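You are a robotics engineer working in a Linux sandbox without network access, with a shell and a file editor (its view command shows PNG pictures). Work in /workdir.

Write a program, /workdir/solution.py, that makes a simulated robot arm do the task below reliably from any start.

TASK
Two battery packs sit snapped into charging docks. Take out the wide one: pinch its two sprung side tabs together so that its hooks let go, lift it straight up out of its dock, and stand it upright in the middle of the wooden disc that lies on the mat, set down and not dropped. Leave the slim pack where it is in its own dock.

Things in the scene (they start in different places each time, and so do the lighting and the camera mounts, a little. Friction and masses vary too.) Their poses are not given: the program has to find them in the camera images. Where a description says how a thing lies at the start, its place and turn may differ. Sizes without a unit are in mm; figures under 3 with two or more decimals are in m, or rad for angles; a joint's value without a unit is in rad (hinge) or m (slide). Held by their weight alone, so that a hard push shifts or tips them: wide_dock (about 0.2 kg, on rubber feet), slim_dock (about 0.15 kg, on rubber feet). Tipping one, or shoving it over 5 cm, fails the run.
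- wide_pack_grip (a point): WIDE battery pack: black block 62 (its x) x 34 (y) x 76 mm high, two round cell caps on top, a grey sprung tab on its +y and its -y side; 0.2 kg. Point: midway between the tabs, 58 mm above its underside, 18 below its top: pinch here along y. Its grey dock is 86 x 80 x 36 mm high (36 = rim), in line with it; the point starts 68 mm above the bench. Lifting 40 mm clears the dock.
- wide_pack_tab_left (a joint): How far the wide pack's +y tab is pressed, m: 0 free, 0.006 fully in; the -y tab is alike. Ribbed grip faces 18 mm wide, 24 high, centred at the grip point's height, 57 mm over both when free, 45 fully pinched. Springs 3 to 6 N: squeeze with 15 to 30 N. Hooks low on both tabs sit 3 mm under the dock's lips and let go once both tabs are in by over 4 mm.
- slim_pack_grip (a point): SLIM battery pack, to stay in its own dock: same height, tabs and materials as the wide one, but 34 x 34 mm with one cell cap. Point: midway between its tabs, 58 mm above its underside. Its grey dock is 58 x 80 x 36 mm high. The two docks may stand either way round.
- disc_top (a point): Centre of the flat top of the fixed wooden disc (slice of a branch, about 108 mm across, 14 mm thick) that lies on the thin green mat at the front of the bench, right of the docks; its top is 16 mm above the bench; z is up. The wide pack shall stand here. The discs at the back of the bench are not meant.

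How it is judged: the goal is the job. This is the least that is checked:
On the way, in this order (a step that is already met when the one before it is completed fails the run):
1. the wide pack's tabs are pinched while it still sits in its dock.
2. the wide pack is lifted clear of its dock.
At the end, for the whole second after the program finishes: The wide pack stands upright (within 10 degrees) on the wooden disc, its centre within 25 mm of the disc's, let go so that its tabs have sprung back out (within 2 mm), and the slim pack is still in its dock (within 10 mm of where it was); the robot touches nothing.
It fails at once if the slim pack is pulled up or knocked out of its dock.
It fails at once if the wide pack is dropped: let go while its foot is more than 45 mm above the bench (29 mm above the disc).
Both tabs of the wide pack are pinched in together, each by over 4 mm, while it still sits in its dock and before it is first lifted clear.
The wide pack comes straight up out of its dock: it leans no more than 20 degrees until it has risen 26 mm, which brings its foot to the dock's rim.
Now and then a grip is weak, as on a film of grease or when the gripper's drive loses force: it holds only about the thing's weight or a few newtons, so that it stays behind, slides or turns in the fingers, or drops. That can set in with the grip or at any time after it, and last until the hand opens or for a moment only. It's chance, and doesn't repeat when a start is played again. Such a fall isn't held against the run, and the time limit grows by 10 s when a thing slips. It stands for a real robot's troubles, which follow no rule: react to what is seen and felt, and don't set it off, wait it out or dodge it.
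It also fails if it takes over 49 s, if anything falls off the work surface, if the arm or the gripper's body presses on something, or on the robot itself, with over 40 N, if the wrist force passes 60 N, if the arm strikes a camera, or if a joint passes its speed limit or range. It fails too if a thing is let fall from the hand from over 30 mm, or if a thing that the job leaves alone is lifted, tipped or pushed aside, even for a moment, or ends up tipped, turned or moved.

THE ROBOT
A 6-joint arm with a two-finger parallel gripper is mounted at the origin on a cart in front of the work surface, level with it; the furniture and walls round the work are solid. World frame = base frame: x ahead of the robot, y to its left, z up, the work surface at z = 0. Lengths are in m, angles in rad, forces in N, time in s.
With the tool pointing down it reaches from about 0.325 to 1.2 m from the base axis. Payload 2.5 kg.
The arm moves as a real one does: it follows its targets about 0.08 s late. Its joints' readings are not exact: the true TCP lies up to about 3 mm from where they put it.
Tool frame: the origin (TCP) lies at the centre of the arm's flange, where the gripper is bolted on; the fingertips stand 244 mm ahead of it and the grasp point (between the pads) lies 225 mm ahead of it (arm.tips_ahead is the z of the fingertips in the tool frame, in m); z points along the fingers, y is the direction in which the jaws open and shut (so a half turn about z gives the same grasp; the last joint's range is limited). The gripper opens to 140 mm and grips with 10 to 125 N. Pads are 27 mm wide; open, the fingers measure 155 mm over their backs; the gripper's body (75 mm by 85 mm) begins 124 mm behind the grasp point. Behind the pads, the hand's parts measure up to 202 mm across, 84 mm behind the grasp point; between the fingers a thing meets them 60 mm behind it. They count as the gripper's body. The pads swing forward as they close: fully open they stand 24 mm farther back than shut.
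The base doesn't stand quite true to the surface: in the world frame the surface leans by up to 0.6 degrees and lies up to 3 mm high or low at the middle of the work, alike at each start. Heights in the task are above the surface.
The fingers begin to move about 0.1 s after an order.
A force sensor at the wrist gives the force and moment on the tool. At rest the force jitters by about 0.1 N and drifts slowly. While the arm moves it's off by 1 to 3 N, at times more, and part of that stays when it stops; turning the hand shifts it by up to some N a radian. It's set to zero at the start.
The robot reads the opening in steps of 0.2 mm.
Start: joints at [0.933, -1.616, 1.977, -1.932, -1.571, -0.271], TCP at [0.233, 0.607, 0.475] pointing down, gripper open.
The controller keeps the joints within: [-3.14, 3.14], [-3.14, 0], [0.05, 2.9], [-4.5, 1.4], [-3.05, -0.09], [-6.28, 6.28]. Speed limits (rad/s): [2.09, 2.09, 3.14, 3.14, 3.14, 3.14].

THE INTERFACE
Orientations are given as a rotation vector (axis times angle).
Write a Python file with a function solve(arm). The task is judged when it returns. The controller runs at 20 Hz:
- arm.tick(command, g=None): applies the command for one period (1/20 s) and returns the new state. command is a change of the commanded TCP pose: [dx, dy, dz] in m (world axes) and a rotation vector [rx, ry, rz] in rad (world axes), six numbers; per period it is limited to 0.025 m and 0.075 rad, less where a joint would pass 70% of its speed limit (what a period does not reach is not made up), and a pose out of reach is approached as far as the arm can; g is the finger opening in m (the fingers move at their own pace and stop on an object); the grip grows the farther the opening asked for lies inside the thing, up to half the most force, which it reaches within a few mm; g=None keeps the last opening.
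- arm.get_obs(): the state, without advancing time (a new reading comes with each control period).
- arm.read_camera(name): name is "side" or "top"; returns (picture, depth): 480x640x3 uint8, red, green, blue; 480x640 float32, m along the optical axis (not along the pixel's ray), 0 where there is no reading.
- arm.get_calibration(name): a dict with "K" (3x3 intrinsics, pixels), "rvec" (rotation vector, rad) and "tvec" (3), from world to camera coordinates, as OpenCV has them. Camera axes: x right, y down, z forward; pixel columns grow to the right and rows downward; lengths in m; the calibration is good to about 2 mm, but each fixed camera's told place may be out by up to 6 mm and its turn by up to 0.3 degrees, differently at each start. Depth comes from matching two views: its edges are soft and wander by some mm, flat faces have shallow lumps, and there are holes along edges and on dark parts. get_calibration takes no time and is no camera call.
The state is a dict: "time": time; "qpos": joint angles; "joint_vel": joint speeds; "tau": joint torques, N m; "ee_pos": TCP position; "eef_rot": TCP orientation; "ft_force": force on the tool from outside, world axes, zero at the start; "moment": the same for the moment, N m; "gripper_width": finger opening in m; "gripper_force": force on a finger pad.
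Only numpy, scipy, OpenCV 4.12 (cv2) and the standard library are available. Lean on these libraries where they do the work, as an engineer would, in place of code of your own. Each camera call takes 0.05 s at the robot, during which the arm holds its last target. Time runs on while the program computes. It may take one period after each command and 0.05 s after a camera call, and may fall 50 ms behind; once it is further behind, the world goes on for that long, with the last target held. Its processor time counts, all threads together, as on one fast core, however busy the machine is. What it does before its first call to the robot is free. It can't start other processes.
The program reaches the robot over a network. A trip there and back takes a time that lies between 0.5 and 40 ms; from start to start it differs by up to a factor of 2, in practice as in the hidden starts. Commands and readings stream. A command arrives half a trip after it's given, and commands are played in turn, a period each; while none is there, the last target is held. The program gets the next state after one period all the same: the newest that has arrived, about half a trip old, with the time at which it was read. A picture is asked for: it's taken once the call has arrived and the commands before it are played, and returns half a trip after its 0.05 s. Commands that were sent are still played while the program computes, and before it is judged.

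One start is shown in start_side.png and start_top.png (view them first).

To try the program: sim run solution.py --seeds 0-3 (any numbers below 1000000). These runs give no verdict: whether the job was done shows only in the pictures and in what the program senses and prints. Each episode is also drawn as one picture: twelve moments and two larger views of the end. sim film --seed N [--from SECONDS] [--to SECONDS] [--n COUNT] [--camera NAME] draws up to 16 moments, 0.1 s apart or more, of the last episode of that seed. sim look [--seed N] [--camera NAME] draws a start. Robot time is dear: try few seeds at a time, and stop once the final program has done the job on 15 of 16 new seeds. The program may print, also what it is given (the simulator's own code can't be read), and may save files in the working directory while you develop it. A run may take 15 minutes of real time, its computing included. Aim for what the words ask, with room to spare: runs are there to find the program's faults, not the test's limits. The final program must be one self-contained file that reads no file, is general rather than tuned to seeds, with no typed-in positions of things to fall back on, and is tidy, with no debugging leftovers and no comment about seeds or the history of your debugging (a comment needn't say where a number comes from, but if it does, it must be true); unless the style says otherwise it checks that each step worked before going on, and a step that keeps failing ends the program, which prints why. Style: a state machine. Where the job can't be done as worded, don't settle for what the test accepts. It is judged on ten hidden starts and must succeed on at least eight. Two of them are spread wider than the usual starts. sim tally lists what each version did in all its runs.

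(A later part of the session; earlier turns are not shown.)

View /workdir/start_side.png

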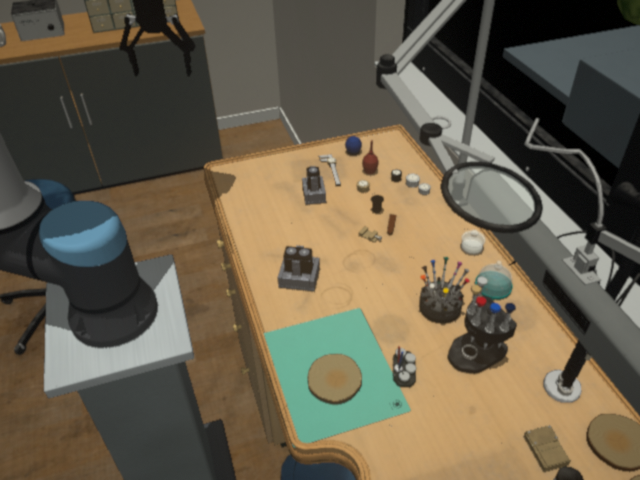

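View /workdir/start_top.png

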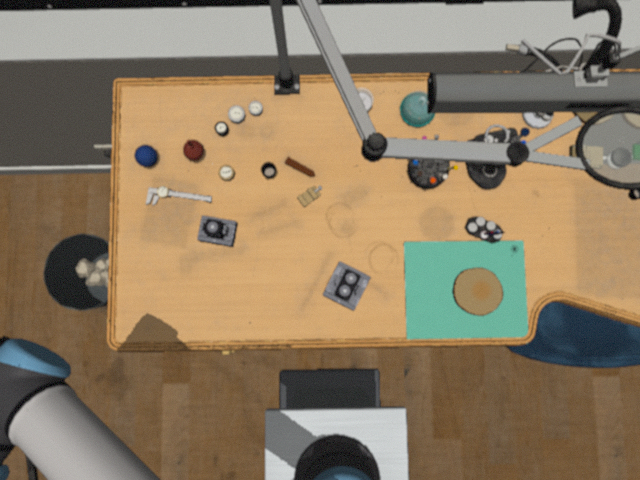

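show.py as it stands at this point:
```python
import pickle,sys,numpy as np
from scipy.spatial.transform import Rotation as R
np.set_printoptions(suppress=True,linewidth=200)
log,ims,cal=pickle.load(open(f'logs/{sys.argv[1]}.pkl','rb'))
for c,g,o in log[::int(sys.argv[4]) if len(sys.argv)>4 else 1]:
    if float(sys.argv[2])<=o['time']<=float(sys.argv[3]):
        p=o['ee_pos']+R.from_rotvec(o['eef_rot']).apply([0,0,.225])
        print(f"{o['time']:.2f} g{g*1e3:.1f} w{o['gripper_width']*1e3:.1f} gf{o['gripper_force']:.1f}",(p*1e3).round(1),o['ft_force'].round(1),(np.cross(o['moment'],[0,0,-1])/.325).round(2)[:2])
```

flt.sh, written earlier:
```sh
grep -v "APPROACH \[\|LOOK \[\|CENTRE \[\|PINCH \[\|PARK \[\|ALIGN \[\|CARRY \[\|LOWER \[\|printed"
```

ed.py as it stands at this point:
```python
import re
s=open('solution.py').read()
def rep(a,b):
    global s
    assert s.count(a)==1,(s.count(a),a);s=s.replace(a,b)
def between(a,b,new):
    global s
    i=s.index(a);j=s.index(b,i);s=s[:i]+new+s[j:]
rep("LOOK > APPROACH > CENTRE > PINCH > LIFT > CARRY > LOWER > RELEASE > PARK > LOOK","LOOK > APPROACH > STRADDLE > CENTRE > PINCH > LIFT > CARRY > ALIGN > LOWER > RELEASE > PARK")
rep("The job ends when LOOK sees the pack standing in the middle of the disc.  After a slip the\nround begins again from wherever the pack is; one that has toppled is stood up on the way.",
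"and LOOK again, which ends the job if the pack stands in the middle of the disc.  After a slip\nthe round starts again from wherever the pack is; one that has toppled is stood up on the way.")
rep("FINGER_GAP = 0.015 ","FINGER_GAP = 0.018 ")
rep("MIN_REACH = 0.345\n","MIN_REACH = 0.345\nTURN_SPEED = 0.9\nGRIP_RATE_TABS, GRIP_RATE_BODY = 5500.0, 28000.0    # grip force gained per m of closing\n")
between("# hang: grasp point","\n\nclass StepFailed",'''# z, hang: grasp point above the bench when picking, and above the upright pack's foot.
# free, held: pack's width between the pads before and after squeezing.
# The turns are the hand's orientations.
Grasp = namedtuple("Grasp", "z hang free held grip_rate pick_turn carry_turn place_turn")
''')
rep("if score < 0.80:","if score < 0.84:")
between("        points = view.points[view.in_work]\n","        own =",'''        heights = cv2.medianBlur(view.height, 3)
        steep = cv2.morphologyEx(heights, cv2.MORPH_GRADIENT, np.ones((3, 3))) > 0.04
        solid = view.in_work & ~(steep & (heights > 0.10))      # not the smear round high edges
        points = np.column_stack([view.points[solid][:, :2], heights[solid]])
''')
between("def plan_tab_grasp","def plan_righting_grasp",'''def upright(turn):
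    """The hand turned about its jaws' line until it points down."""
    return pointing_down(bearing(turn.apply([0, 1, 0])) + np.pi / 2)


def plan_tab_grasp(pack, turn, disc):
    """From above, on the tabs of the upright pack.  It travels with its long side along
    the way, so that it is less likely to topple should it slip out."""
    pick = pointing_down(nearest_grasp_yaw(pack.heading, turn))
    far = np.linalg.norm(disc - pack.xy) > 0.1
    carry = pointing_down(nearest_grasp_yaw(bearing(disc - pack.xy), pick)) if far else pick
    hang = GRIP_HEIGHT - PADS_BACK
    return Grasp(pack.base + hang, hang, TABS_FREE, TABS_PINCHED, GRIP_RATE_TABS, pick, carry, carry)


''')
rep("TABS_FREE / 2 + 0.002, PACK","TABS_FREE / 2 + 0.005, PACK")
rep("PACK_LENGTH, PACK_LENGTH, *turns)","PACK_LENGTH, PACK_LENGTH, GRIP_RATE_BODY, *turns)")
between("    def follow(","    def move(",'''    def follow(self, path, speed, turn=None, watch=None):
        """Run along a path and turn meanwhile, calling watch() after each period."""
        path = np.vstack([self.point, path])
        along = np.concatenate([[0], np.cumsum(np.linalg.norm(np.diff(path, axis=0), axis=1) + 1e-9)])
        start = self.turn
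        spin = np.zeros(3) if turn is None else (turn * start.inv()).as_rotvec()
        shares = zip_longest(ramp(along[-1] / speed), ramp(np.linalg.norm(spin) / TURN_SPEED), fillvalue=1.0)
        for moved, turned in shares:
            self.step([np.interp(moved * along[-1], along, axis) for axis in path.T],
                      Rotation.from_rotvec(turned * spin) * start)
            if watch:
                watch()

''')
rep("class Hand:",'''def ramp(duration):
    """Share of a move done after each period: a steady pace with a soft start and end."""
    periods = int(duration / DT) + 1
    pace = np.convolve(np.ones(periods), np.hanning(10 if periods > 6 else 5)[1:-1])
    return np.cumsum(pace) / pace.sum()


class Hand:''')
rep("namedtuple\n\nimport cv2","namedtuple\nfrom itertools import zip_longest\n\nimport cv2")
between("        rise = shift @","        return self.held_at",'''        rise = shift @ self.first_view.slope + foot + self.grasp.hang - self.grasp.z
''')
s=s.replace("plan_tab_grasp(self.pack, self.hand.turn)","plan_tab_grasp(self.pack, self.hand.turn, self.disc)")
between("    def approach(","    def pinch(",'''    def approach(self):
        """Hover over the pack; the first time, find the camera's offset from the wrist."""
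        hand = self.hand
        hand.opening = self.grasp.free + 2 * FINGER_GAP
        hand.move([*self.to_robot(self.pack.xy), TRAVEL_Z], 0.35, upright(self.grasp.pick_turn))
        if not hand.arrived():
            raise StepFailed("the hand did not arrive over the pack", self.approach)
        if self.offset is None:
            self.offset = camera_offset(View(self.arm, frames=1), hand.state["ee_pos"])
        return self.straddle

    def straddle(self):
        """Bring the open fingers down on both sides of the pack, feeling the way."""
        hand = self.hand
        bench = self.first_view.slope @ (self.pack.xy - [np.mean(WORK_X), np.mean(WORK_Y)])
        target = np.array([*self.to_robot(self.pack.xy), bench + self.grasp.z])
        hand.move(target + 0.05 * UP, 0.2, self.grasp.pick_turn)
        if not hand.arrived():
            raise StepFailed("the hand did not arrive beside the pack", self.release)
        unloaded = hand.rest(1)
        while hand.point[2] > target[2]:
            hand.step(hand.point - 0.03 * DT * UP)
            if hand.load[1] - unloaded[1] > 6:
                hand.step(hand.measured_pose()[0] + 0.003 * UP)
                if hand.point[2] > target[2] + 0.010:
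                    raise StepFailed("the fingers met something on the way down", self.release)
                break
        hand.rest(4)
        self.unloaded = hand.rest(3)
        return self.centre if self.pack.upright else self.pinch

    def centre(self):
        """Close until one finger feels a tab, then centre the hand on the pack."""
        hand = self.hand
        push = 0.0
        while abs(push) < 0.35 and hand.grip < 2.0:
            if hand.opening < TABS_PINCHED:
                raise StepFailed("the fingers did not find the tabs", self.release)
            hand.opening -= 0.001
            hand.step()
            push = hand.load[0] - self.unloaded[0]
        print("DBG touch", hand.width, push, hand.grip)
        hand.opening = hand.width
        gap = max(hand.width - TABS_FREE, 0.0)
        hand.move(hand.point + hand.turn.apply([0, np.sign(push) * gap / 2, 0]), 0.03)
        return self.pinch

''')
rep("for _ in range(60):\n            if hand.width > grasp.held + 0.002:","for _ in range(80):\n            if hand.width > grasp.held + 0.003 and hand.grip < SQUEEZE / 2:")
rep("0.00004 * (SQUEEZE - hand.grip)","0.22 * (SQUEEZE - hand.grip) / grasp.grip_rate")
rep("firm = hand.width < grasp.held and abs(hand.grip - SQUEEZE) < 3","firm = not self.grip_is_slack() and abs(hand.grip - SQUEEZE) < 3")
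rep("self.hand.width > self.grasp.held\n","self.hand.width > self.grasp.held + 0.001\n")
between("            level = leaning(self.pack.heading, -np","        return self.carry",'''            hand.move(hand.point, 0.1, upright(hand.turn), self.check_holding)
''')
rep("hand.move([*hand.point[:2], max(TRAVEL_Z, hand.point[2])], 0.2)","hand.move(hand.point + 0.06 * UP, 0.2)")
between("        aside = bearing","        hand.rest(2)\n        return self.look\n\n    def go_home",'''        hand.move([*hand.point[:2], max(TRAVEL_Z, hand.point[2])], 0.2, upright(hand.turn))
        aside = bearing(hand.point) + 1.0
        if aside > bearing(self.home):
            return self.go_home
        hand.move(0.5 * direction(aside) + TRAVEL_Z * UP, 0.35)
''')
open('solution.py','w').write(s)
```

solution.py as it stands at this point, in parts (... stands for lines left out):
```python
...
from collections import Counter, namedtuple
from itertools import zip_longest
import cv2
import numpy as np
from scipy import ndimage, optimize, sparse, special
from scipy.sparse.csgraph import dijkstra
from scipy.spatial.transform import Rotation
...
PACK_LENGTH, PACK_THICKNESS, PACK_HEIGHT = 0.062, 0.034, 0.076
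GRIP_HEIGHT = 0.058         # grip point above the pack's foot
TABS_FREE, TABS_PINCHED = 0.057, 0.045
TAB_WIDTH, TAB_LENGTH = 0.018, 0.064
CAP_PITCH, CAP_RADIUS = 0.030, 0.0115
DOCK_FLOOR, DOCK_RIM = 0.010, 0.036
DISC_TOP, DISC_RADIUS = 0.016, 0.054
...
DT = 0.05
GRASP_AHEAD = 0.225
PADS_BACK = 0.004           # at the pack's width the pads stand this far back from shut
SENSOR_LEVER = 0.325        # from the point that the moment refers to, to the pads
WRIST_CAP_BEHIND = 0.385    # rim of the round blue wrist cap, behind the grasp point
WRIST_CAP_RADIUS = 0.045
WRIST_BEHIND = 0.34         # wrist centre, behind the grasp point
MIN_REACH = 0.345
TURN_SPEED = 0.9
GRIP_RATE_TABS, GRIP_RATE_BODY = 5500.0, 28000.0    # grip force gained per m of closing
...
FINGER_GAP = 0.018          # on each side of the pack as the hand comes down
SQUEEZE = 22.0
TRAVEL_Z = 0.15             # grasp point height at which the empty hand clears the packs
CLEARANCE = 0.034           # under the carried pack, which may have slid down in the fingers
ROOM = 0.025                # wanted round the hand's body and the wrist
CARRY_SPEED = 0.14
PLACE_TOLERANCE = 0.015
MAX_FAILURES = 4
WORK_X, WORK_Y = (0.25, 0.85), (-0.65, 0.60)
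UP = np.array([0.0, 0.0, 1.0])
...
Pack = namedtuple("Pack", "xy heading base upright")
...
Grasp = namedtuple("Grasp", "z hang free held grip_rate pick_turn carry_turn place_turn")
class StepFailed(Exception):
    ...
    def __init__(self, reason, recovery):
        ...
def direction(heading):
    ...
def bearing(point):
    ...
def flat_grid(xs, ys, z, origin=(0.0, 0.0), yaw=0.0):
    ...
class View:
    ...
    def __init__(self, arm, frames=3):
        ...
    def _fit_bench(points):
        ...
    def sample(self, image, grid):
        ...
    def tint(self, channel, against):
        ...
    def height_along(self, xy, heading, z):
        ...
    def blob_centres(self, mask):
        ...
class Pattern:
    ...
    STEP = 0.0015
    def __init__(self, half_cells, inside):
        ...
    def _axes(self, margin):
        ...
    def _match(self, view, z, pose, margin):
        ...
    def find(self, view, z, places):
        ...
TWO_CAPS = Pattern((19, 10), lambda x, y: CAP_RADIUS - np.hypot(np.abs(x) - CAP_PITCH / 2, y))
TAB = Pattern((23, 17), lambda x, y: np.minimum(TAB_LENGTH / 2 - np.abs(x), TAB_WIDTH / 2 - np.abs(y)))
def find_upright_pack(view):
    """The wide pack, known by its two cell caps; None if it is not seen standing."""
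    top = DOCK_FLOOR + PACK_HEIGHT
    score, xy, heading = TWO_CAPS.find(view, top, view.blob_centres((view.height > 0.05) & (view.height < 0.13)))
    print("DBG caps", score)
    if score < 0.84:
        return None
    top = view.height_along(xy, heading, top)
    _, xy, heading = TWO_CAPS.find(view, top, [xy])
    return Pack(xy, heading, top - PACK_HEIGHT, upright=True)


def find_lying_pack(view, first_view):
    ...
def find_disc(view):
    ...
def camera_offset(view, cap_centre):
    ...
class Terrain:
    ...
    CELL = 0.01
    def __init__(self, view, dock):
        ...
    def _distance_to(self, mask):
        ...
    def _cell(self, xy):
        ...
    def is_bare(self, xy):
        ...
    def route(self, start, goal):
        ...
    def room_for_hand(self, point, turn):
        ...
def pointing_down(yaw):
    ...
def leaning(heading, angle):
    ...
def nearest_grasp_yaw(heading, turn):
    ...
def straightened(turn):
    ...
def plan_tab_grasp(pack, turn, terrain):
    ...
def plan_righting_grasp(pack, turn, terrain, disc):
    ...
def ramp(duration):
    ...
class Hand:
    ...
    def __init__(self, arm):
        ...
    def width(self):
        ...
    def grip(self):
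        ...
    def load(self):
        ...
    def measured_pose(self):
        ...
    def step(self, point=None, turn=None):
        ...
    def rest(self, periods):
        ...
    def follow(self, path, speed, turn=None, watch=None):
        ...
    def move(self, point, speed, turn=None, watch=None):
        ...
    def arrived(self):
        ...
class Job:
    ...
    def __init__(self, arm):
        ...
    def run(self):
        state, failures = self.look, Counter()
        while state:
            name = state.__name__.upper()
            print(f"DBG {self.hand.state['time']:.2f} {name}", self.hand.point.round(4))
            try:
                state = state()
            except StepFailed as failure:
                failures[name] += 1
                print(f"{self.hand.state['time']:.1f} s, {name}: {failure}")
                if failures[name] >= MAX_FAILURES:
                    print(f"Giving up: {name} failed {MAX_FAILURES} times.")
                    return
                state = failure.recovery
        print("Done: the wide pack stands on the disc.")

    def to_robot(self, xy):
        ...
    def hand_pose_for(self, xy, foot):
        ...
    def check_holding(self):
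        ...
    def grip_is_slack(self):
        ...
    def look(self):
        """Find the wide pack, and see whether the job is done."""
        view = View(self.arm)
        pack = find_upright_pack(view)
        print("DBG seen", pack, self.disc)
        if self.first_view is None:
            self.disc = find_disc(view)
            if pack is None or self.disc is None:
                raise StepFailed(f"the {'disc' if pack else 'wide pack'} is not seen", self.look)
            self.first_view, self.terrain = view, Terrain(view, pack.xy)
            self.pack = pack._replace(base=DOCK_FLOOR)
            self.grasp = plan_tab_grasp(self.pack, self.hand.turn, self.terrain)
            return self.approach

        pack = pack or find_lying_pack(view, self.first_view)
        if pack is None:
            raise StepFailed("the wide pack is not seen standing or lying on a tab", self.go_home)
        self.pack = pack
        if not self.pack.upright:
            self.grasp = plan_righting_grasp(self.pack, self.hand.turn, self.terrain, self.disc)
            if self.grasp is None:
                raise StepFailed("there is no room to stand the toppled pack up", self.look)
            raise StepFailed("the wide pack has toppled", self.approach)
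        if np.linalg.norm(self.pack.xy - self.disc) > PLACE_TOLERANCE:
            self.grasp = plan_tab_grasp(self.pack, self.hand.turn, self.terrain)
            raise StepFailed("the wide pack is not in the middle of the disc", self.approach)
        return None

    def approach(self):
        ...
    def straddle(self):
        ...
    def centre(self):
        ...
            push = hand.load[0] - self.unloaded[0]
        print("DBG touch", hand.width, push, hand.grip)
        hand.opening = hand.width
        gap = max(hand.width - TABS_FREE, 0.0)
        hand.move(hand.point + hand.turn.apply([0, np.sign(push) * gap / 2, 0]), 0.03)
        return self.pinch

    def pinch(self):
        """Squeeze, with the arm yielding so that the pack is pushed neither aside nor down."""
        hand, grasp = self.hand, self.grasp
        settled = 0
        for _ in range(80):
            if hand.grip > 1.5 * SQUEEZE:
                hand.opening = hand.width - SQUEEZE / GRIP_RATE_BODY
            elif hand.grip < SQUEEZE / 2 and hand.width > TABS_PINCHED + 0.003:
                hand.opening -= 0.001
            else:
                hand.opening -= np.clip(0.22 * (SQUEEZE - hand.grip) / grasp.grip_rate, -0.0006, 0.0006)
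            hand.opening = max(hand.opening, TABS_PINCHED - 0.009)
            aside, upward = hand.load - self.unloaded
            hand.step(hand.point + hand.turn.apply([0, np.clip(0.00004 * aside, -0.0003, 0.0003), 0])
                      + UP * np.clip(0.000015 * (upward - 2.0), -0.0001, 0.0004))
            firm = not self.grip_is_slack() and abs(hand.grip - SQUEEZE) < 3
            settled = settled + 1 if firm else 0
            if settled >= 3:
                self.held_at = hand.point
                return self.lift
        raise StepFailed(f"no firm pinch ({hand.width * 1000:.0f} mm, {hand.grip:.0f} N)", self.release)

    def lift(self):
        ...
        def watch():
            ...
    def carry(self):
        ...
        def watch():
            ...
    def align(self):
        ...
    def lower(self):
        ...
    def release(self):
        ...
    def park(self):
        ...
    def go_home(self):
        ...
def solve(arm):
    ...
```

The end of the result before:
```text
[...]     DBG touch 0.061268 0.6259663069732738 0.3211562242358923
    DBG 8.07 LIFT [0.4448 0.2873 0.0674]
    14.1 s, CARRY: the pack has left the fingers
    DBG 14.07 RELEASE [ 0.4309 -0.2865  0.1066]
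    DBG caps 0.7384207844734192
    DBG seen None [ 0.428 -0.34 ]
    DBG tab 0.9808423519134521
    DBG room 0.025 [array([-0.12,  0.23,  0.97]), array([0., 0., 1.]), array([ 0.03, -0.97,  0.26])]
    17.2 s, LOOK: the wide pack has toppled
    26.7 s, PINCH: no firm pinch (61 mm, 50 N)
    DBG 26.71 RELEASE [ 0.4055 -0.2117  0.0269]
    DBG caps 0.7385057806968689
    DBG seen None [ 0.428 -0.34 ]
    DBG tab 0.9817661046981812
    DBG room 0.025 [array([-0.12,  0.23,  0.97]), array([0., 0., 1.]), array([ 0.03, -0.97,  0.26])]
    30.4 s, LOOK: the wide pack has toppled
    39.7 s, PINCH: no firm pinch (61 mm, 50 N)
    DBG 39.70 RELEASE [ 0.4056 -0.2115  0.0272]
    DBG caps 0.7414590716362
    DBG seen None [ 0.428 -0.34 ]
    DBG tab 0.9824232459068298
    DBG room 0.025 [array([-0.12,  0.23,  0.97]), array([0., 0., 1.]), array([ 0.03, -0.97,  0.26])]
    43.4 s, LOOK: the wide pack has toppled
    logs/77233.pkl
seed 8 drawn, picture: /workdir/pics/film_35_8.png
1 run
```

```bash
cd /workdir; python3 show.py 74099 22.0 23.2; cat > ed4.py <<'E'
exec(open('ed.py').read().split('rep("LOOK >')[0])
between("    def pinch(","    def lift(",'''    def yielding_step(self):
        """One period with the arm giving way, so that the closing fingers push the pack
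        neither aside nor down."""
        hand = self.hand
        aside, upward = hand.load - self.unloaded
        hand.step(hand.point + hand.turn.apply([0, np.clip(0.00004 * aside, -0.0003, 0.0003), 0])
                  + UP * np.clip(0.000015 * (upward - 2.0), -0.0001, 0.0004))

    def pinch(self):
        """Close until the pack resists, then bring the grip to the wanted force."""
        hand = self.hand
        narrowest = TABS_PINCHED - 0.009
        while hand.grip < SQUEEZE / 2 and hand.width > TABS_PINCHED + 0.003 and hand.opening > narrowest:
            hand.opening -= 0.001
            self.yielding_step()
        if not self.pack.upright:
            hand.opening = hand.width - SQUEEZE / GRIP_RATE_BODY
            for _ in range(4):
                self.yielding_step()
        settled = 0
        for _ in range(50):
            closing = np.clip(0.22 * (SQUEEZE - hand.grip) / self.grasp.grip_rate, -0.0006, 0.0006)
            hand.opening = max(hand.opening - closing, narrowest)
            self.yielding_step()
            firm = not self.grip_is_slack() and abs(hand.grip - SQUEEZE) < 3
            settled = settled + 1 if firm else 0
            if settled >= 3:
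                self.held_at = hand.point
                return self.lift
        raise StepFailed(f"no firm pinch ({hand.width * 1000:.0f} mm, {hand.grip:.0f} N)", self.release)

''')
open('solution.py','w').write(s)
E
python3 ed4.py
r(){ (cat solution.py wrap.py inj2.py; echo "COND='$2';W=$3") > dev$1.py; sim run dev$1.py --seeds $1 | sh flt.sh | grep -v "DBG \(disc\|bands\|cap\|lean\)"; }
r 7 'o["ee_pos"][1]<0.03' .062
```

```text
22.03 g72.0 w74.2 gf0.0 [419.1 -94.9  27. ] [-0.4 -0.7  0.8] [-0.07 -5.18]
22.08 g71.0 w73.1 gf0.0 [419.1 -94.9  27. ] [-0.4 -0.9  0.9] [-0.09 -5.19]
22.13 g70.0 w72.1 gf0.0 [419.1 -94.9  27. ] [-0.3 -0.9  0.7] [-0.04 -5.19]
22.18 g69.0 w71.2 gf0.0 [419.1 -94.9  26.9] [-0.5 -0.8  0.7] [-0.08 -5.2 ]
22.23 g68.0 w70.2 gf0.0 [419.1 -94.9  26.9] [-0.4 -0.7  0.8] [ 0.   -5.14]
22.28 g67.0 w69.1 gf0.0 [419.1 -94.9  26.9] [-0.2 -1.   0.7] [-0.02 -5.12]
22.33 g66.0 w68.3 gf0.0 [419.1 -94.9  26.8] [-0.1 -0.8  1. ] [ 0.01 -5.13]
22.38 g65.0 w67.2 gf0.2 [419.1 -94.9  26.8] [-0.8 -0.8  0.8] [-0.35 -5.03]
22.43 g64.0 w66.1 gf0.2 [419.1 -94.9  26.8] [-0.5 -0.8  1. ] [-0.34 -5.04]
22.48 g63.0 w65.1 gf0.2 [419.1 -94.9  26.7] [-0.6 -0.8  0.8] [-0.35 -5.02]
22.53 g62.0 w64.2 gf0.2 [419.  -94.9  26.7] [-0.7 -0.7  0.8] [-0.36 -5.04]
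22.58 g61.0 w63.2 gf0.2 [419.  -94.9  26.7] [-0.6 -0.7  0.9] [-0.35 -5.03]
22.63 g60.0 w62.1 gf0.2 [419.  -94.9  26.6] [-0.3 -0.6  0.9] [-0.32 -5.04]
22.68 g59.0 w61.7 gf18.0 [419.  -94.9  26.6] [-0.6 -1.3  2. ] [-0.3  -4.54]
22.73 g59.0 w61.3 gf36.6 [419.  -95.   26.6] [-0.4 -1.4  2. ] [-0.23 -4.62]
22.78 g60.5 w61.1 gf55.0 [419.  -95.   26.6] [-0.3 -1.4  1.9] [-0.18 -4.72]
22.83 g60.3 w61.1 gf56.1 [419.  -95.   26.6] [-0.4 -1.2  2. ] [-0.15 -4.56]
22.88 g60.3 w61.1 gf56.1 [419.  -95.   26.5] [-0.3 -1.1  2. ] [-0.14 -4.53]
22.93 g60.3 w61.1 gf56.1 [419.  -95.   26.5] [-0.3 -1.3  2.1] [-0.05 -4.55]
22.98 g60.3 w61.1 gf56.1 [419.  -95.   26.5] [-0.4 -1.4  2. ] [-0.04 -4.49]
23.03 g60.3 w61.1 gf56.1 [419.  -95.   26.5] [-0.2 -1.3  2.1] [-0.02 -4.5 ]
23.08 g60.3 w61.1 gf56.1 [419.  -95.   26.5] [-0.4 -1.2  2. ] [-0.04 -4.51]
23.13 g60.3 w61.1 gf56.1 [419.  -95.   26.5] [-0.4 -1.2  2.2] [-0.05 -4.45]
23.18 g60.3 w61.1 gf56.1 [419.  -95.   26.5] [-0.4 -1.2  2.3] [-0.04 -4.44]
seed 7: ran (38.43 s, 0.33 s of it while the program computed)
  peaks (forces smoothed over 0.04 s; joint_speed as a share of its limit): {'wrist_N': 19.76, 'joint_speed': 0.58}
    DBG seen Pack(xy=array([0.46043277, 0.16454587]), heading=np.float64(0.0637209034197428), base=0.011453216314315798, upright=True) None
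    DBG touch 0.058088 0.8765006034965805 0.37628715857863426
    DBG 8.32 LIFT [0.4623 0.1653 0.066 ]
    11.4 s, CARRY: the grip went slack
    11.6 s, LOWER: the pack has left the fingers
    DBG 11.57 RELEASE [ 0.4296 -0.0034  0.104 ]
    DBG seen None [ 0.424 -0.258]
    DBG tab 0.9617038369178772
    DBG room 0.025 [array([-0.01, -0.71,  0.71]), array([-0.,  0.,  1.]), array([0.26, 0.66, 0.71])]
    14.5 s, LOOK: the wide pack has toppled
    DBG 24.03 LIFT [ 0.4191 -0.0946  0.0259]
    DBG contact 0.005485166717457149
    DBG 32.43 RELEASE [ 0.4258 -0.2569  0.0542]
    DBG seen Pack(xy=array([ 0.43189891, -0.2521939 ]), heading=np.float64(2.7797624195473136), base=0.015625727713108065, upright=True) [ 0.424 -0.258]
    Done: the wide pack stands on the disc.
    logs/74099.pkl
seed 7 drawn, picture: /workdir/pics/film_36_7.png
1 run
```

```bash
cd /workdir; python3 show.py 74099 22.55 24.2
r(){ (cat solution.py wrap.py inj2.py; echo "COND='$2';W=$3") > dev$1.py; sim run dev$1.py --seeds $1 | sh flt.sh | grep -v "DBG \(disc\|bands\|cap\|lean\)"; }
r 112 'o["ee_pos"][1]<-.0' .062
r 8 'o["ee_pos"][1]<-0.24' .062
```

```text
22.58 g59.0 w61.7 gf18.1 [419.  -94.6  26.3] [-0.8 -1.3  2. ] [-0.35 -4.55]
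22.63 g60.9 w61.3 gf36.8 [419.1 -94.6  26.3] [-0.5 -1.3  2. ] [-0.29 -4.63]
22.68 g60.9 w61.1 gf55.3 [419.1 -94.7  26.3] [-0.6 -1.5  1.9] [-0.21 -4.72]
22.73 g60.9 w61.3 gf43.1 [419.1 -94.7  26.3] [-0.3 -0.7  2. ] [-0.09 -4.16]
22.78 g60.9 w61.3 gf40.9 [419.1 -94.6  26.3] [-0.2 -0.8  1.9] [-0.05 -4.3 ]
22.83 g61.1 w61.3 gf40.9 [419.1 -94.6  26.3] [-0.2 -0.8  1.9] [ 0.01 -4.29]
22.88 g61.2 w61.3 gf40.9 [419.1 -94.6  26.2] [-0.2 -0.7  1.9] [ 0.02 -4.25]
22.93 g61.4 w61.3 gf36.2 [419.1 -94.6  26.2] [-0.3 -0.7  2. ] [ 0.03 -4.15]
22.98 g61.5 w61.5 gf30.7 [419.1 -94.6  26.2] [-0.4 -0.7  2. ] [ 0.03 -3.97]
23.03 g61.5 w61.5 gf25.1 [419.1 -94.6  26.2] [-0.2 -0.4  2. ] [ 0.05 -3.89]
23.08 g61.6 w61.7 gf20.8 [419.1 -94.6  26.2] [-0.4 -0.3  2. ] [ 0.04 -3.83]
23.13 g61.5 w61.7 gf18.0 [419.1 -94.6  26.2] [-0.3 -0.2  2.1] [ 0.04 -3.81]
23.18 g61.5 w61.7 gf16.8 [419.1 -94.6  26.2] [-0.3 -0.2  2.2] [ 0.03 -3.8 ]
23.23 g61.5 w61.7 gf16.7 [419.1 -94.6  26.1] [-0.3 -0.1  1.9] [-0.   -3.76]
23.28 g61.4 w61.7 gf16.7 [419.1 -94.6  26.1] [-0.3 -0.3  1.9] [ 0.01 -3.73]
23.33 g61.4 w61.7 gf16.7 [419.1 -94.6  26.1] [-0.3 -0.3  1.8] [-0.04 -3.71]
23.38 g61.3 w61.7 gf16.7 [419.1 -94.6  26.1] [-0.5 -0.1  1.8] [-0.02 -3.75]
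23.43 g61.3 w61.7 gf16.7 [419.1 -94.6  26.1] [-0.4 -0.1  2. ] [-0.04 -3.69]
23.48 g61.3 w61.7 gf16.7 [419.1 -94.6  26.1] [-0.4 -0.2  2. ] [-0.08 -3.67]
23.53 g61.2 w61.7 gf16.7 [419.1 -94.6  26.1] [-0.5  0.   1.8] [-0.06 -3.68]
23.58 g61.2 w61.7 gf16.7 [419.1 -94.5  26. ] [-0.5 -0.1  1.9] [-0.06 -3.66]
23.63 g61.1 w61.7 gf16.7 [419.1 -94.5  26. ] [-0.5 -0.1  1.9] [-0.05 -3.62]
23.68 g61.1 w61.7 gf16.7 [419.1 -94.5  26. ] [-0.4 -0.1  1.8] [-0.01 -3.64]
23.73 g61.1 w61.7 gf16.7 [419.1 -94.5  26. ] [-0.4 -0.   1.9] [-0.05 -3.66]
23.78 g61.0 w61.7 gf16.8 [419.1 -94.5  26. ] [-0.4 -0.1  1.8] [-0.08 -3.62]
23.83 g61.0 w61.7 gf17.6 [419.1 -94.6  26. ] [-0.5 -0.1  1.9] [-0.04 -3.64]
23.88 g60.9 w61.7 gf18.4 [419.1 -94.5  26. ] [-0.4 -0.   1.8] [-0.06 -3.66]
23.93 g60.9 w61.7 gf19.1 [419.1 -94.5  25.9] [-0.4 -0.1  1.9] [-0.06 -3.6 ]
23.98 g60.9 w61.7 gf19.8 [419.1 -94.5  25.9] [-0.4 -0.1  1.7] [-0.11 -3.64]
24.03 g60.9 w61.7 gf20.3 [419.1 -94.6  25.9] [-0.6 -0.2  1.8] [-0.07 -3.66]
24.08 g60.9 w61.7 gf20.7 [419.1 -94.5  25.9] [-0.5 -0.2  1.7] [-0.08 -3.64]
24.13 g60.9 w61.7 gf21.1 [419.1 -94.5  25.9] [-0.3 -0.2  1.6] [-0.07 -3.68]
24.18 g60.9 w61.7 gf21.1 [419.1 -94.6  25.9] [-0.3 -0.3  1.9] [-0.07 -3.7 ]
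seed 112: ran (38.21 s, 0.36 s of it while the program computed)
  peaks (forces smoothed over 0.04 s; joint_speed as a share of its limit): {'wrist_N': 11.58, 'joint_speed': 0.49}
    DBG seen Pack(xy=array([0.44805409, 0.25504607]), heading=np.float64(2.687662042770504), base=0.010636602878570559, upright=True) None
    DBG touch 0.065084 -0.7332677651619985 0.3520653583109379
    DBG 8.64 LIFT [0.4477 0.2474 0.0671]
    12.9 s, CARRY: the grip went slack
    13.1 s, LOWER: the pack has left the fingers
    DBG 13.09 RELEASE [ 0.5012 -0.0351  0.1086]
    DBG seen None [ 0.47  -0.186]
    DBG tab 0.835308849811554
    DBG room 0.025 [array([-0.3 , -0.64,  0.71]), array([-0.,  0.,  1.]), array([0.37, 0.6 , 0.71])]
    16.1 s, LOOK: the wide pack has toppled
    DBG 24.21 LIFT [ 0.4437 -0.0954  0.0276]
    DBG contact 0.003666950751363897
    DBG 32.36 RELEASE [ 0.4715 -0.1898  0.054 ]
    DBG seen Pack(xy=array([ 0.47669661, -0.18010858]), heading=np.float64(-0.08961429240040078), base=0.015590411961078646, upright=True) [ 0.47  -0.186]
    Done: the wide pack stands on the disc.
    logs/36485.pkl
seed 112 drawn, picture: /workdir/pics/film_37_112.png
1 run
seed 8: ran (39.74 s, 0.41 s of it while the program computed)
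  peaks (forces smoothed over 0.04 s; joint_speed as a share of its limit): {'wrist_N': 15.58, 'joint_speed': 0.44}
    DBG seen Pack(xy=array([0.44389064, 0.28575081]), heading=np.float64(0.28857508419497835), base=0.010585812270641329, upright=True) None
    DBG touch 0.061268 0.6413372812664884 0.3132020216435194
    DBG 8.13 LIFT [0.4449 0.2873 0.0674]
    14.1 s, CARRY: the pack has left the fingers
    DBG 14.13 RELEASE [ 0.4309 -0.2865  0.1066]
    DBG seen None [ 0.428 -0.34 ]
    DBG tab 0.9826072454452515
    DBG room 0.025 [array([-0.14,  0.22,  0.97]), array([0., 0., 1.]), array([ 0.03, -0.97,  0.26])]
    17.2 s, LOOK: the wide pack has toppled
    DBG 25.20 LIFT [ 0.4069 -0.2077  0.0268]
    DBG contact 0.006841293073857814
    DBG 33.10 RELEASE [ 0.4284 -0.3366  0.0563]
    DBG seen Pack(xy=array([ 0.42740496, -0.34481208]), heading=np.float64(0.02845331057214471), base=0.014368039906024935, upright=True) [ 0.428 -0.34 ]
    Done: the wide pack stands on the disc.
    logs/77233.pkl
seed 8 drawn, picture: /workdir/pics/film_38_8.png
1 run
```

```bash
cd /workdir; for s in $(seq 140 199); do f=$(sim look --seed $s --camera top | awk '{print $2}'); cp $f looks/$s.png; done; cat > off2.py <<'E'
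import pickle,numpy as np,cv2,solution as S
from scipy import ndimage as ni
d=pickle.load(open('data/d3.pkl','rb'))
class A:
    def read_camera(s,n):return s.im,d['top'][0][1]
    def get_calibration(s,n):return d['top_cal']
res=[];cr=[]
for k in range(100,200):
    a=A();a.im=cv2.imread(f'looks/{k}.png')[...,::-1];v=S.View(a,1)
    g=S.flat_grid(np.arange(.36,.7,.002),np.arange(-.14,.46,.002),.06)
    t=ni.uniform_filter(v.sample(v.tint(0,2),g),25)
    pl=[]
    for _ in range(2):
        i=np.unravel_index(t.argmin(),t.shape);c=g[i][:2];pl.append(c);t[np.linalg.norm(g[...,:2]-c,axis=-1)<.08]=9
    r=sorted([S.TWO_CAPS.find(v,.086,[c]) for c in pl],key=lambda x:-x[0])
    res.append((round(float(r[0][0]),3),round(float(r[1][0]),3),k,r[0][1].round(3).tolist(),round((np.degrees(r[0][2])+90)%180-90)))
print(*sorted(res)[:6],sep='\n');print(max(x[1] for x in res))
print(*sorted(res,key=lambda x:np.hypot(x[3][0]-.61,x[3][1]+.055))[:5],sep='\n')
print(min(x[4] for x in res),max(x[4] for x in res),np.min([x[3] for x in res],0),np.max([x[3] for x in res],0))
E
python3 off2.py
```

```text
(0.536, 0.468, 134, [0.466, 0.22], 86)
(0.554, 0.484, 197, [0.484, 0.059], -23)
(0.56, 0.335, 174, [0.488, 0.221], 23)
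(0.569, 0.343, 159, [0.497, 0.239], -68)
(0.579, 0.527, 138, [0.524, 0.027], -11)
(0.594, 0.348, 124, [0.453, 0.246], 83)
0.741
(0.938, 0.711, 106, [0.554, 0.038], 11)
(0.969, 0.655, 132, [0.518, 0.016], -2)
(0.972, 0.533, 191, [0.497, -0.024], -20)
(0.579, 0.527, 138, [0.524, 0.027], -11)
(0.987, 0.631, 114, [0.491, -0.065], -24)
-88 86 [ 0.366 -0.084] [0.635 0.378]
```

```bash
cd /workdir; python3 - <<'E'
s=open('off2.py').read()
s=s.replace("t=ni.uniform_filter(v.sample(v.tint(0,2),g),25)","t=ni.uniform_filter(v.sample(v.tint(1,2),g),25)").replace("range(2):","range(6):").replace("<.08]=9","<.05]=9")
s=s.replace("res.append(","r=[r[0]]+[x for x in r if np.linalg.norm(x[1]-r[0][1])>.06];res.append(")
open('off2.py','w').write(s)
E
python3 off2.py
```

```text
(0.881, 0.704, 151, [0.437, 0.078], -5)
(0.927, 0.671, 177, [0.505, 0.104], 7)
(0.938, 0.593, 197, [0.592, 0.319], -16)
(0.938, 0.711, 106, [0.554, 0.038], 11)
(0.944, 0.687, 198, [0.577, 0.205], 4)
(0.945, 0.632, 133, [0.428, 0.328], 37)
0.77
(0.938, 0.711, 106, [0.554, 0.038], 11)
(0.969, 0.655, 132, [0.518, 0.016], -2)
(0.972, 0.616, 191, [0.497, -0.024], -20)
(0.983, 0.594, 124, [0.539, 0.041], 27)
(0.987, 0.631, 114, [0.491, -0.065], -24)
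-48 48 [ 0.377 -0.084] [0.635 0.378]
```

```bash
cd /workdir; sed -i '/print(f\?"DBG/d; s/if score < 0.84:/if score < 0.82:/' solution.py
python3 - <<'E'
exec(open('ed.py').read().split('rep("LOOK >')[0])
rep('''        if np.linalg.norm(self.pack.xy - self.disc) > PLACE_TOLERANCE:
''','''        miss = np.linalg.norm(self.pack.xy - self.disc)
        if miss > PLACE_TOLERANCE:
''')
rep('''raise StepFailed("the wide pack is not in the middle of the disc", self.approach)
''','''raise StepFailed(f"the wide pack is {miss * 1000:.0f} mm from the disc's centre", self.approach)
        print(f"Done: the wide pack stands on the disc, {miss * 1000:.0f} mm from its centre.")
''')
rep('''        print("Done: the wide pack stands on the disc.")\n''','')
rep('''        if not self.pack.upright:
            hand.opening = hand.width -''','''        if not self.pack.upright:       # the rigid body stops the fingers at once: ease off
            hand.opening = hand.width -''')
open('solution.py','w').write(s)
E
sed -n '1,65p;205,300p' solution.py; sed -n '/^class Job/,$p' solution.py; awk 'length>115' solution.py; sim run solution.py --seeds 151,197,115,137
```

```text
"""Take the wide battery pack out of its dock and stand it on the wooden disc.

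A state machine:

    LOOK > APPROACH > STRADDLE > CENTRE > PINCH > LIFT > CARRY > ALIGN > LOWER > RELEASE > PARK

and LOOK again, which ends the job if the pack stands in the middle of the disc.  After a slip
the round starts again from wherever the pack is; one that has toppled is stood up on the way.
A step that keeps failing ends the program.  Lengths are in m, angles in rad, forces in N.
"""
from collections import Counter, namedtuple
from itertools import zip_longest

import cv2
import numpy as np
from scipy import ndimage, optimize, sparse, special
from scipy.sparse.csgraph import dijkstra
from scipy.spatial.transform import Rotation

# The things
PACK_LENGTH, PACK_THICKNESS, PACK_HEIGHT = 0.062, 0.034, 0.076
GRIP_HEIGHT = 0.058         # grip point above the pack's foot
TABS_FREE, TABS_PINCHED = 0.057, 0.045
TAB_WIDTH, TAB_LENGTH = 0.018, 0.064
CAP_PITCH, CAP_RADIUS = 0.030, 0.0115
DOCK_FLOOR, DOCK_RIM = 0.010, 0.036
DISC_TOP, DISC_RADIUS = 0.016, 0.054

# The robot
DT = 0.05
GRASP_AHEAD = 0.225
PADS_BACK = 0.004           # at the pack's width the pads stand this far back from shut
SENSOR_LEVER = 0.325        # from the point that the moment refers to, to the pads
WRIST_CAP_BEHIND = 0.385    # rim of the round blue wrist cap, behind the grasp point
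WRIST_CAP_RADIUS = 0.045
WRIST_BEHIND = 0.34         # wrist centre, behind the grasp point
MIN_REACH = 0.345
TURN_SPEED = 0.9
GRIP_RATE_TABS, GRIP_RATE_BODY = 5500.0, 28000.0    # grip force gained per m of closing

# The job
FINGER_GAP = 0.018          # on each side of the pack as the hand comes down
SQUEEZE = 22.0
TRAVEL_Z = 0.15             # grasp point height at which the empty hand clears the packs
CLEARANCE = 0.034           # under the carried pack, which may have slid down in the fingers
ROOM = 0.025                # wanted round the hand's body and the wrist
CARRY_SPEED = 0.14
PLACE_TOLERANCE = 0.015
MAX_FAILURES = 4
WORK_X, WORK_Y = (0.25, 0.85), (-0.65, 0.60)
UP = np.array([0.0, 0.0, 1.0])

# heading: of the long side if the pack is upright, from foot to top if it is lying.
# base: height of what it rests on.
Pack = namedtuple("Pack", "xy heading base upright")
# z, hang: grasp point above the bench when picking, and above the upright pack's foot.
# free, held: pack's width between the pads before squeezing, and at most after it.
# The turns are the hand's orientations.
Grasp = namedtuple("Grasp", "z hang free held grip_rate pick_turn carry_turn place_turn")


class StepFailed(Exception):
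    """A step did not work; carries the reason and the state that deals with it."""

    def __init__(self, reason, recovery):
    """Centre of the raised, not green circle on the green mat, else None."""
    step = 0.002
    grid = flat_grid(np.arange(*WORK_X, step), np.arange(*WORK_Y, step), DISC_TOP)
    tint = view.tint(1, 0)
    bench_tint = np.median(tint[view.in_work & (np.abs(view.height) < 0.005)])
    green = (view.sample(tint, grid) > bench_tint + 0.08).astype(np.float32)
    raised = np.clip(view.sample(view.height, grid) / DISC_TOP, 0, 1)
    radius = np.hypot(*np.mgrid[-32:33, -32:33]) * step
    inside = radius < DISC_RADIUS
    ring = ~inside & (radius < DISC_RADIUS + 0.008)
    inside, ring = inside / inside.sum(), ring / ring.sum()
    on_mat = cv2.filter2D(green, -1, ring - 2 * inside)
    stands_out = cv2.filter2D(raised, -1, inside - ring)
    best = np.unravel_index((on_mat + stands_out).argmax(), on_mat.shape)
    return grid[best][:2] if on_mat[best] > 0.15 and stands_out[best] > 0.25 else None


def camera_offset(view, cap_centre):
    """What to add to places seen from above to get the robot's own, from the round blue
    cap on the wrist, whose place the robot knows; None if the cap is not seen whole."""
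    step = 0.001
    span = np.arange(-80, 81) * step
    grid = flat_grid(span, span, cap_centre[2], cap_centre[:2])
    tint = view.sample(view.tint(2, 0), grid)
    labels, _ = ndimage.label(tint > (np.median(tint[60:101, 60:101]) + np.percentile(tint[[0, -1]], 75)) / 2)
    cap = ndimage.binary_fill_holes(labels == labels[80, 80])
    radius = np.sqrt(cap.sum() / np.pi) * step
    offset = cap_centre[:2] - grid[cap].mean(axis=0)[:2]
    if abs(radius - WRIST_CAP_RADIUS) > 0.003 or np.linalg.norm(offset) > 0.018:
        return None
    return offset


# ---------------------------------------------------------------- planning

class Terrain:
    """What stands on and hangs over the bench, leaving out the wide pack."""

    CELL = 0.01

    def __init__(self, view, dock):
        self.xy = flat_grid(np.arange(*WORK_X, self.CELL), np.arange(*WORK_Y, self.CELL), 0.0)[..., :2]
        heights = cv2.medianBlur(view.height, 3)
        steep = cv2.morphologyEx(heights, cv2.MORPH_GRADIENT, np.ones((3, 3))) > 0.04
        solid = view.in_work & ~(steep & (heights > 0.10))      # not the smear round high edges
        points = np.column_stack([view.points[solid][:, :2], heights[solid]])
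        own = np.linalg.norm(points[:, :2] - dock, axis=1) < 0.06
        points[own, 2] = DOCK_RIM
        self.obstacles = points[points[:, 2] > 0.02]

        is_low = points[:, 2] < 0.15
        low, overhead = np.full(self.xy.shape[:2], -1.0), np.zeros(self.xy.shape[:2], bool)
        np.maximum.at(low, self._cell(points[is_low, :2]), points[is_low, 2])
        overhead[self._cell(points[~is_low, :2])] = True
        self.ground = ndimage.grey_dilation(low, footprint=np.hypot(*np.mgrid[-5:6, -5:6]) < 5.3)
        self.foot = np.maximum(self.ground, DISC_TOP) + CLEARANCE

        to_edge = self._distance_to(ndimage.binary_opening(low < -0.03, np.ones((3, 3))))
        barred = ((to_edge < 0.06) | (self._distance_to(ndimage.binary_opening(overhead)) < 0.09)
                  | (np.linalg.norm(self.xy, axis=-1) < MIN_REACH))
        self.cost = (1 + 60 * ndimage.maximum_filter(self.foot - self.foot.min(), 3)
                     + 15 * np.maximum(0.13 - to_edge, 0) + 50 * barred)

    def _distance_to(self, mask):
        return ndimage.distance_transform_edt(~mask) * self.CELL

    def _cell(self, xy):
        index = np.round((xy - self.xy[0, 0]) / self.CELL).astype(int)
        return tuple(np.clip(index, 0, np.array(self.xy.shape[:2]) - 1).T)

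    def is_bare(self, xy):
        """Whether there is free bench here to stand the pack on."""
        return abs(self.ground[self._cell(xy)]) < 0.010

    def route(self, start, goal):
        """Path (x, y, height of the foot) that keeps the pack low and off the bench's edge."""
        cost = self.cost.ravel()
        index = np.arange(cost.size).reshape(self.cost.shape)
        links = [(index[:-1], index[1:], 1), (index[:, :-1], index[:, 1:], 1),
                 (index[:-1, :-1], index[1:, 1:], 2 ** 0.5), (index[:-1, 1:], index[1:, :-1], 2 ** 0.5)]
        graph = sum(sparse.csr_matrix(((length * (cost[a] + cost[b])).ravel(), (a.ravel(), b.ravel())),
                                      shape=(cost.size, cost.size)) for a, b, length in links)
        _, onward = dijkstra(graph, directed=False, indices=index[self._cell(goal)], return_predecessors=True)
        nodes = [index[self._cell(start)]]
        while onward[nodes[-1]] >= 0:
            nodes.append(onward[nodes[-1]])
        path = np.vstack([[start] * 9, self.xy.reshape(-1, 2)[nodes], [goal] * 9])
        path = ndimage.gaussian_filter1d(path, 2.5, axis=0, mode="nearest", truncate=3)
        foot = ndimage.maximum_filter1d(self.foot[self._cell(path)], 5)
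        return np.column_stack([path, ndimage.gaussian_filter1d(foot, 2, mode="nearest")])

    def room_for_hand(self, point, turn):
        """Least gap between the hand's body or wrist and anything seen, in this pose and
        higher up; negative if the wrist would be too near the robot's base."""
        gaps = [np.linalg.norm((point - turn.apply(WRIST_BEHIND * UP))[:2]) - MIN_REACH]
        for raised in (0.0, 0.09):
class Job:
    """Each state is a method that returns the next one, or None when the job is done."""

    def __init__(self, arm):
        self.arm = arm
        self.hand = Hand(arm)
        self.home = self.hand.point
        self.first_view = self.terrain = self.disc = None
        self.offset = None              # robot's coordinates minus the top camera's
        self.pack = self.grasp = self.route = None
        self.unloaded = None            # load reading just before the fingers touch
        self.held_at = None             # hand position at which the pack was gripped
        self.floor_z = None             # hand height at which the pack should next stand

    def run(self):
        state, failures = self.look, Counter()
        while state:
            name = state.__name__.upper()
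            try:
                state = state()
            except StepFailed as failure:
                failures[name] += 1
                print(f"{self.hand.state['time']:.1f} s, {name}: {failure}")
                if failures[name] >= MAX_FAILURES:
                    print(f"Giving up: {name} failed {MAX_FAILURES} times.")
                    return
                state = failure.recovery

    def to_robot(self, xy):
        return xy if self.offset is None else xy + self.offset

    def hand_pose_for(self, xy, foot):
        """Where the hand must be to hold the pack's foot at a height above a place."""
        shift = xy - self.pack.xy
        rise = shift @ self.first_view.slope + foot + self.grasp.hang - self.grasp.z
        return self.held_at + [*shift, rise]

    def check_holding(self):
        if self.hand.grip < 1.0:
            raise StepFailed("the pack has left the fingers", self.release)

    def grip_is_slack(self):
        return self.hand.grip < 0.7 * SQUEEZE or self.hand.width > self.grasp.held + 0.001

    def look(self):
        """Find the wide pack, and see whether the job is done."""
        view = View(self.arm)
        pack = find_upright_pack(view)
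        if self.first_view is None:
            self.disc = find_disc(view)
            if pack is None or self.disc is None:
                raise StepFailed(f"the {'disc' if pack else 'wide pack'} is not seen", self.look)
            self.first_view, self.terrain = view, Terrain(view, pack.xy)
            self.pack = pack._replace(base=DOCK_FLOOR)
            self.grasp = plan_tab_grasp(self.pack, self.hand.turn, self.terrain)
            return self.approach

        pack = pack or find_lying_pack(view, self.first_view)
        if pack is None:
            raise StepFailed("the wide pack is not seen standing or lying on a tab", self.go_home)
        self.pack = pack
        if not self.pack.upright:
            self.grasp = plan_righting_grasp(self.pack, self.hand.turn, self.terrain, self.disc)
            if self.grasp is None:
                raise StepFailed("there is no room to stand the toppled pack up", self.look)
            raise StepFailed("the wide pack has toppled", self.approach)
        miss = np.linalg.norm(self.pack.xy - self.disc)
        if miss > PLACE_TOLERANCE:
            self.grasp = plan_tab_grasp(self.pack, self.hand.turn, self.terrain)
            raise StepFailed(f"the wide pack is {miss * 1000:.0f} mm from the disc's centre", self.approach)
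        print(f"Done: the wide pack stands on the disc, {miss * 1000:.0f} mm from its centre.")
        return None

    def approach(self):
        """Hover over the pack; the first time, find the camera's offset from the wrist."""
        hand = self.hand
        hand.opening = self.grasp.free + 2 * FINGER_GAP
        turn = self.grasp.pick_turn if self.pack.upright else straightened(self.grasp.pick_turn)
        hand.move([*self.to_robot(self.pack.xy), TRAVEL_Z], 0.35, turn)
        if not hand.arrived():
            raise StepFailed("the hand did not arrive over the pack", self.approach)
        if self.offset is None:
            cap_centre = hand.point - hand.turn.apply(WRIST_CAP_BEHIND * UP)
            self.offset = camera_offset(View(self.arm, frames=1), cap_centre)
        return self.straddle

    def straddle(self):
        """Bring the open fingers down on both sides of the pack, feeling the way."""
        hand = self.hand
        bench = self.first_view.slope @ (self.pack.xy - [np.mean(WORK_X), np.mean(WORK_Y)])
        target = np.array([*self.to_robot(self.pack.xy), bench + self.grasp.z])
        hand.move(target + 0.05 * UP, 0.2, self.grasp.pick_turn)
        if not hand.arrived():
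            raise StepFailed("the hand did not arrive beside the pack", self.release)
        unloaded = hand.rest(1)
        while hand.point[2] > target[2]:
            hand.step(hand.point - 0.03 * DT * UP)
            if hand.load[1] - unloaded[1] > 6:
                hand.step(hand.measured_pose()[0] + 0.003 * UP)
                if hand.point[2] > target[2] + 0.010:
                    raise StepFailed("the fingers met something on the way down", self.release)
                break
        hand.rest(4)
        self.unloaded = hand.rest(3)
        return self.centre if self.pack.upright else self.pinch

    def centre(self):
        """Close until one finger feels a tab, then centre the hand on the pack."""
        hand = self.hand
        push = 0.0
        while abs(push) < 0.35 and hand.grip < 2.0:
            if hand.opening < TABS_PINCHED:
                raise StepFailed("the fingers did not find the tabs", self.release)
            hand.opening -= 0.001
            hand.step()
            push = hand.load[0] - self.unloaded[0]
        hand.opening = hand.width
        gap = max(hand.width - TABS_FREE, 0.0)
        hand.move(hand.point + hand.turn.apply([0, np.sign(push) * gap / 2, 0]), 0.03)
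        return self.pinch

    def yielding_step(self):
        """One period with the arm giving way, so that the closing fingers push the pack
        neither aside nor down."""
        hand = self.hand
        aside, upward = hand.load - self.unloaded
        hand.step(hand.point + hand.turn.apply([0, np.clip(0.00004 * aside, -0.0003, 0.0003), 0])
                  + UP * np.clip(0.000015 * (upward - 2.0), -0.0001, 0.0004))

    def pinch(self):
        """Close until the pack resists, then bring the grip to the wanted force."""
        hand = self.hand
        narrowest = TABS_PINCHED - 0.009
        while hand.grip < SQUEEZE / 2 and hand.width > TABS_PINCHED + 0.003 and hand.opening > narrowest:
            hand.opening -= 0.001
            self.yielding_step()
        if not self.pack.upright:       # the rigid body stops the fingers at once: ease off
            hand.opening = hand.width - SQUEEZE / GRIP_RATE_BODY
            for _ in range(4):
                self.yielding_step()
        settled = 0
        for _ in range(50):
            closing = np.clip(0.22 * (SQUEEZE - hand.grip) / self.grasp.grip_rate, -0.0006, 0.0006)
            hand.opening = max(hand.opening - closing, narrowest)
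            self.yielding_step()
            firm = not self.grip_is_slack() and abs(hand.grip - SQUEEZE) < 3
            settled = settled + 1 if firm else 0
            if settled >= 3:
                self.held_at = hand.point
                return self.lift
        raise StepFailed(f"no firm pinch ({hand.width * 1000:.0f} mm, {hand.grip:.0f} N)", self.release)

    def lift(self):
        """Straight up, slowly at first while the hooks pass the dock's lips."""
        hand = self.hand
        self.route = self.terrain.route(self.pack.xy, self.disc)
        self.floor_z = self.held_at[2]

        def watch():
            self.check_holding()
            if self.grip_is_slack():
                raise StepFailed("the grip went slack", self.lower)

        foot = max(self.route[0, 2], self.pack.base + CLEARANCE) + (0.0 if self.pack.upright else 0.01)
        hand.move(self.held_at + 0.006 * UP, 0.02, watch=watch)
        hand.move(self.hand_pose_for(self.pack.xy, foot), 0.1, watch=watch)
        if not self.pack.upright:
            hand.move(hand.point, 0.1, straightened(hand.turn), self.check_holding)
        return self.carry

    def carry(self):
        """To the disc.  If the grip goes slack over bare bench, put the pack down there."""
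        hand = self.hand

        def watch():
            self.check_holding()
            below = self.pack.xy + (hand.point - self.held_at)[:2]
            if self.pack.upright and self.grip_is_slack() and self.terrain.is_bare(below):
                self.floor_z = self.hand_pose_for(below, 0.0)[2]
                raise StepFailed("the grip went slack", self.lower)

        path = [self.hand_pose_for(waypoint[:2], waypoint[2]) for waypoint in self.route]
        hand.follow(path, CARRY_SPEED, self.grasp.carry_turn, watch)
        return self.align

    def align(self):
        """Have the pack upright over the middle of the disc."""
        self.hand.move(self.hand_pose_for(self.disc, self.route[-1, 2]), 0.1, self.grasp.place_turn,
                       self.check_holding)
        if not self.hand.arrived():
            raise StepFailed("the hand did not arrive over the disc", self.align)
        self.floor_z = self.hand_pose_for(self.disc, DISC_TOP)[2]
        return self.lower

    def lower(self):
        """Go down until the pack is felt to stand.  A slack grip lets it slide instead, so
        the descent also ends a little below where it must be standing."""
        hand = self.hand
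        hanging = hand.rest(3)[1]
        while hand.point[2] > self.floor_z - 0.010:
            speed = 0.016 if hand.point[2] > self.floor_z + 0.005 else 0.007
            hand.step(hand.point - speed * DT * UP)
            self.check_holding()
            if hand.load[1] - hanging > 6:
                hand.step([*hand.point[:2], hand.measured_pose()[0][2]])
                hand.rest(2)
                break
        return self.release

    def release(self):
        """Open gently, then rise clear of the pack."""
        hand = self.hand
        hand.opening = max(hand.opening, hand.width)
        wide = max(self.grasp.free + 1.5 * FINGER_GAP, hand.opening)
        for _ in range(30):
            hand.opening = min(hand.opening + 0.003, wide)
            hand.step()
            if hand.width > wide - 0.003:
                hand.move([*hand.point[:2], max(hand.point[2] + 0.06, TRAVEL_Z - 0.02)], 0.2)
                return self.park
        raise StepFailed("the fingers did not open", self.release)

    def park(self):
        """Swing aside, out of the top camera's view of the pack."""
        hand = self.hand
        if not self.pack.upright:
            hand.move(hand.point, 0.2, straightened(hand.turn))
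        aside = bearing(hand.point) + 1.0
        if aside > bearing(self.home):
            return self.go_home
        hand.move(0.5 * direction(aside) + TRAVEL_Z * UP, 0.35)
        hand.rest(2)
        return self.look

    def go_home(self):
        """Back to the start position, from where the whole bench can be seen."""
        self.hand.move(self.home, 0.35)
        self.hand.rest(2)
        return self.look


def solve(arm):
    Job(arm).run()
seed 151: ran (22.46 s, 0.34 s of it while the program computed)
  peaks (forces smoothed over 0.04 s; joint_speed as a share of its limit): {'wrist_N': 10.98, 'joint_speed': 0.39}
  printed:
    Done: the wide pack stands on the disc, 1 mm from its centre.
seed 197: ran (24.3 s, 0.33 s of it while the program computed)
  peaks (forces smoothed over 0.04 s; joint_speed as a share of its limit): {'wrist_N': 13.76, 'joint_speed': 0.39}
  printed:
    Done: the wide pack stands on the disc, 4 mm from its centre.
seed 115: ran (20.73 s, 0.19 s of it while the program computed)
  peaks (forces smoothed over 0.04 s; joint_speed as a share of its limit): {'wrist_N': 14.35, 'joint_speed': 0.42}
  printed:
    Done: the wide pack stands on the disc, 1 mm from its centre.
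seed 137: ran (24.09 s, 0.33 s of it while the program computed)
  peaks (forces smoothed over 0.04 s; joint_speed as a share of its limit): {'wrist_N': 11.06, 'joint_speed': 0.48}
  printed:
    Done: the wide pack stands on the disc, 1 mm from its centre.
seed 115 drawn, picture: /workdir/pics/film_42_115.png
seed 137 drawn, picture: /workdir/pics/film_42_137.png
seed 151 drawn, picture: /workdir/pics/film_42_151.png
seed 197 drawn, picture: /workdir/pics/film_42_197.png
4 run
```

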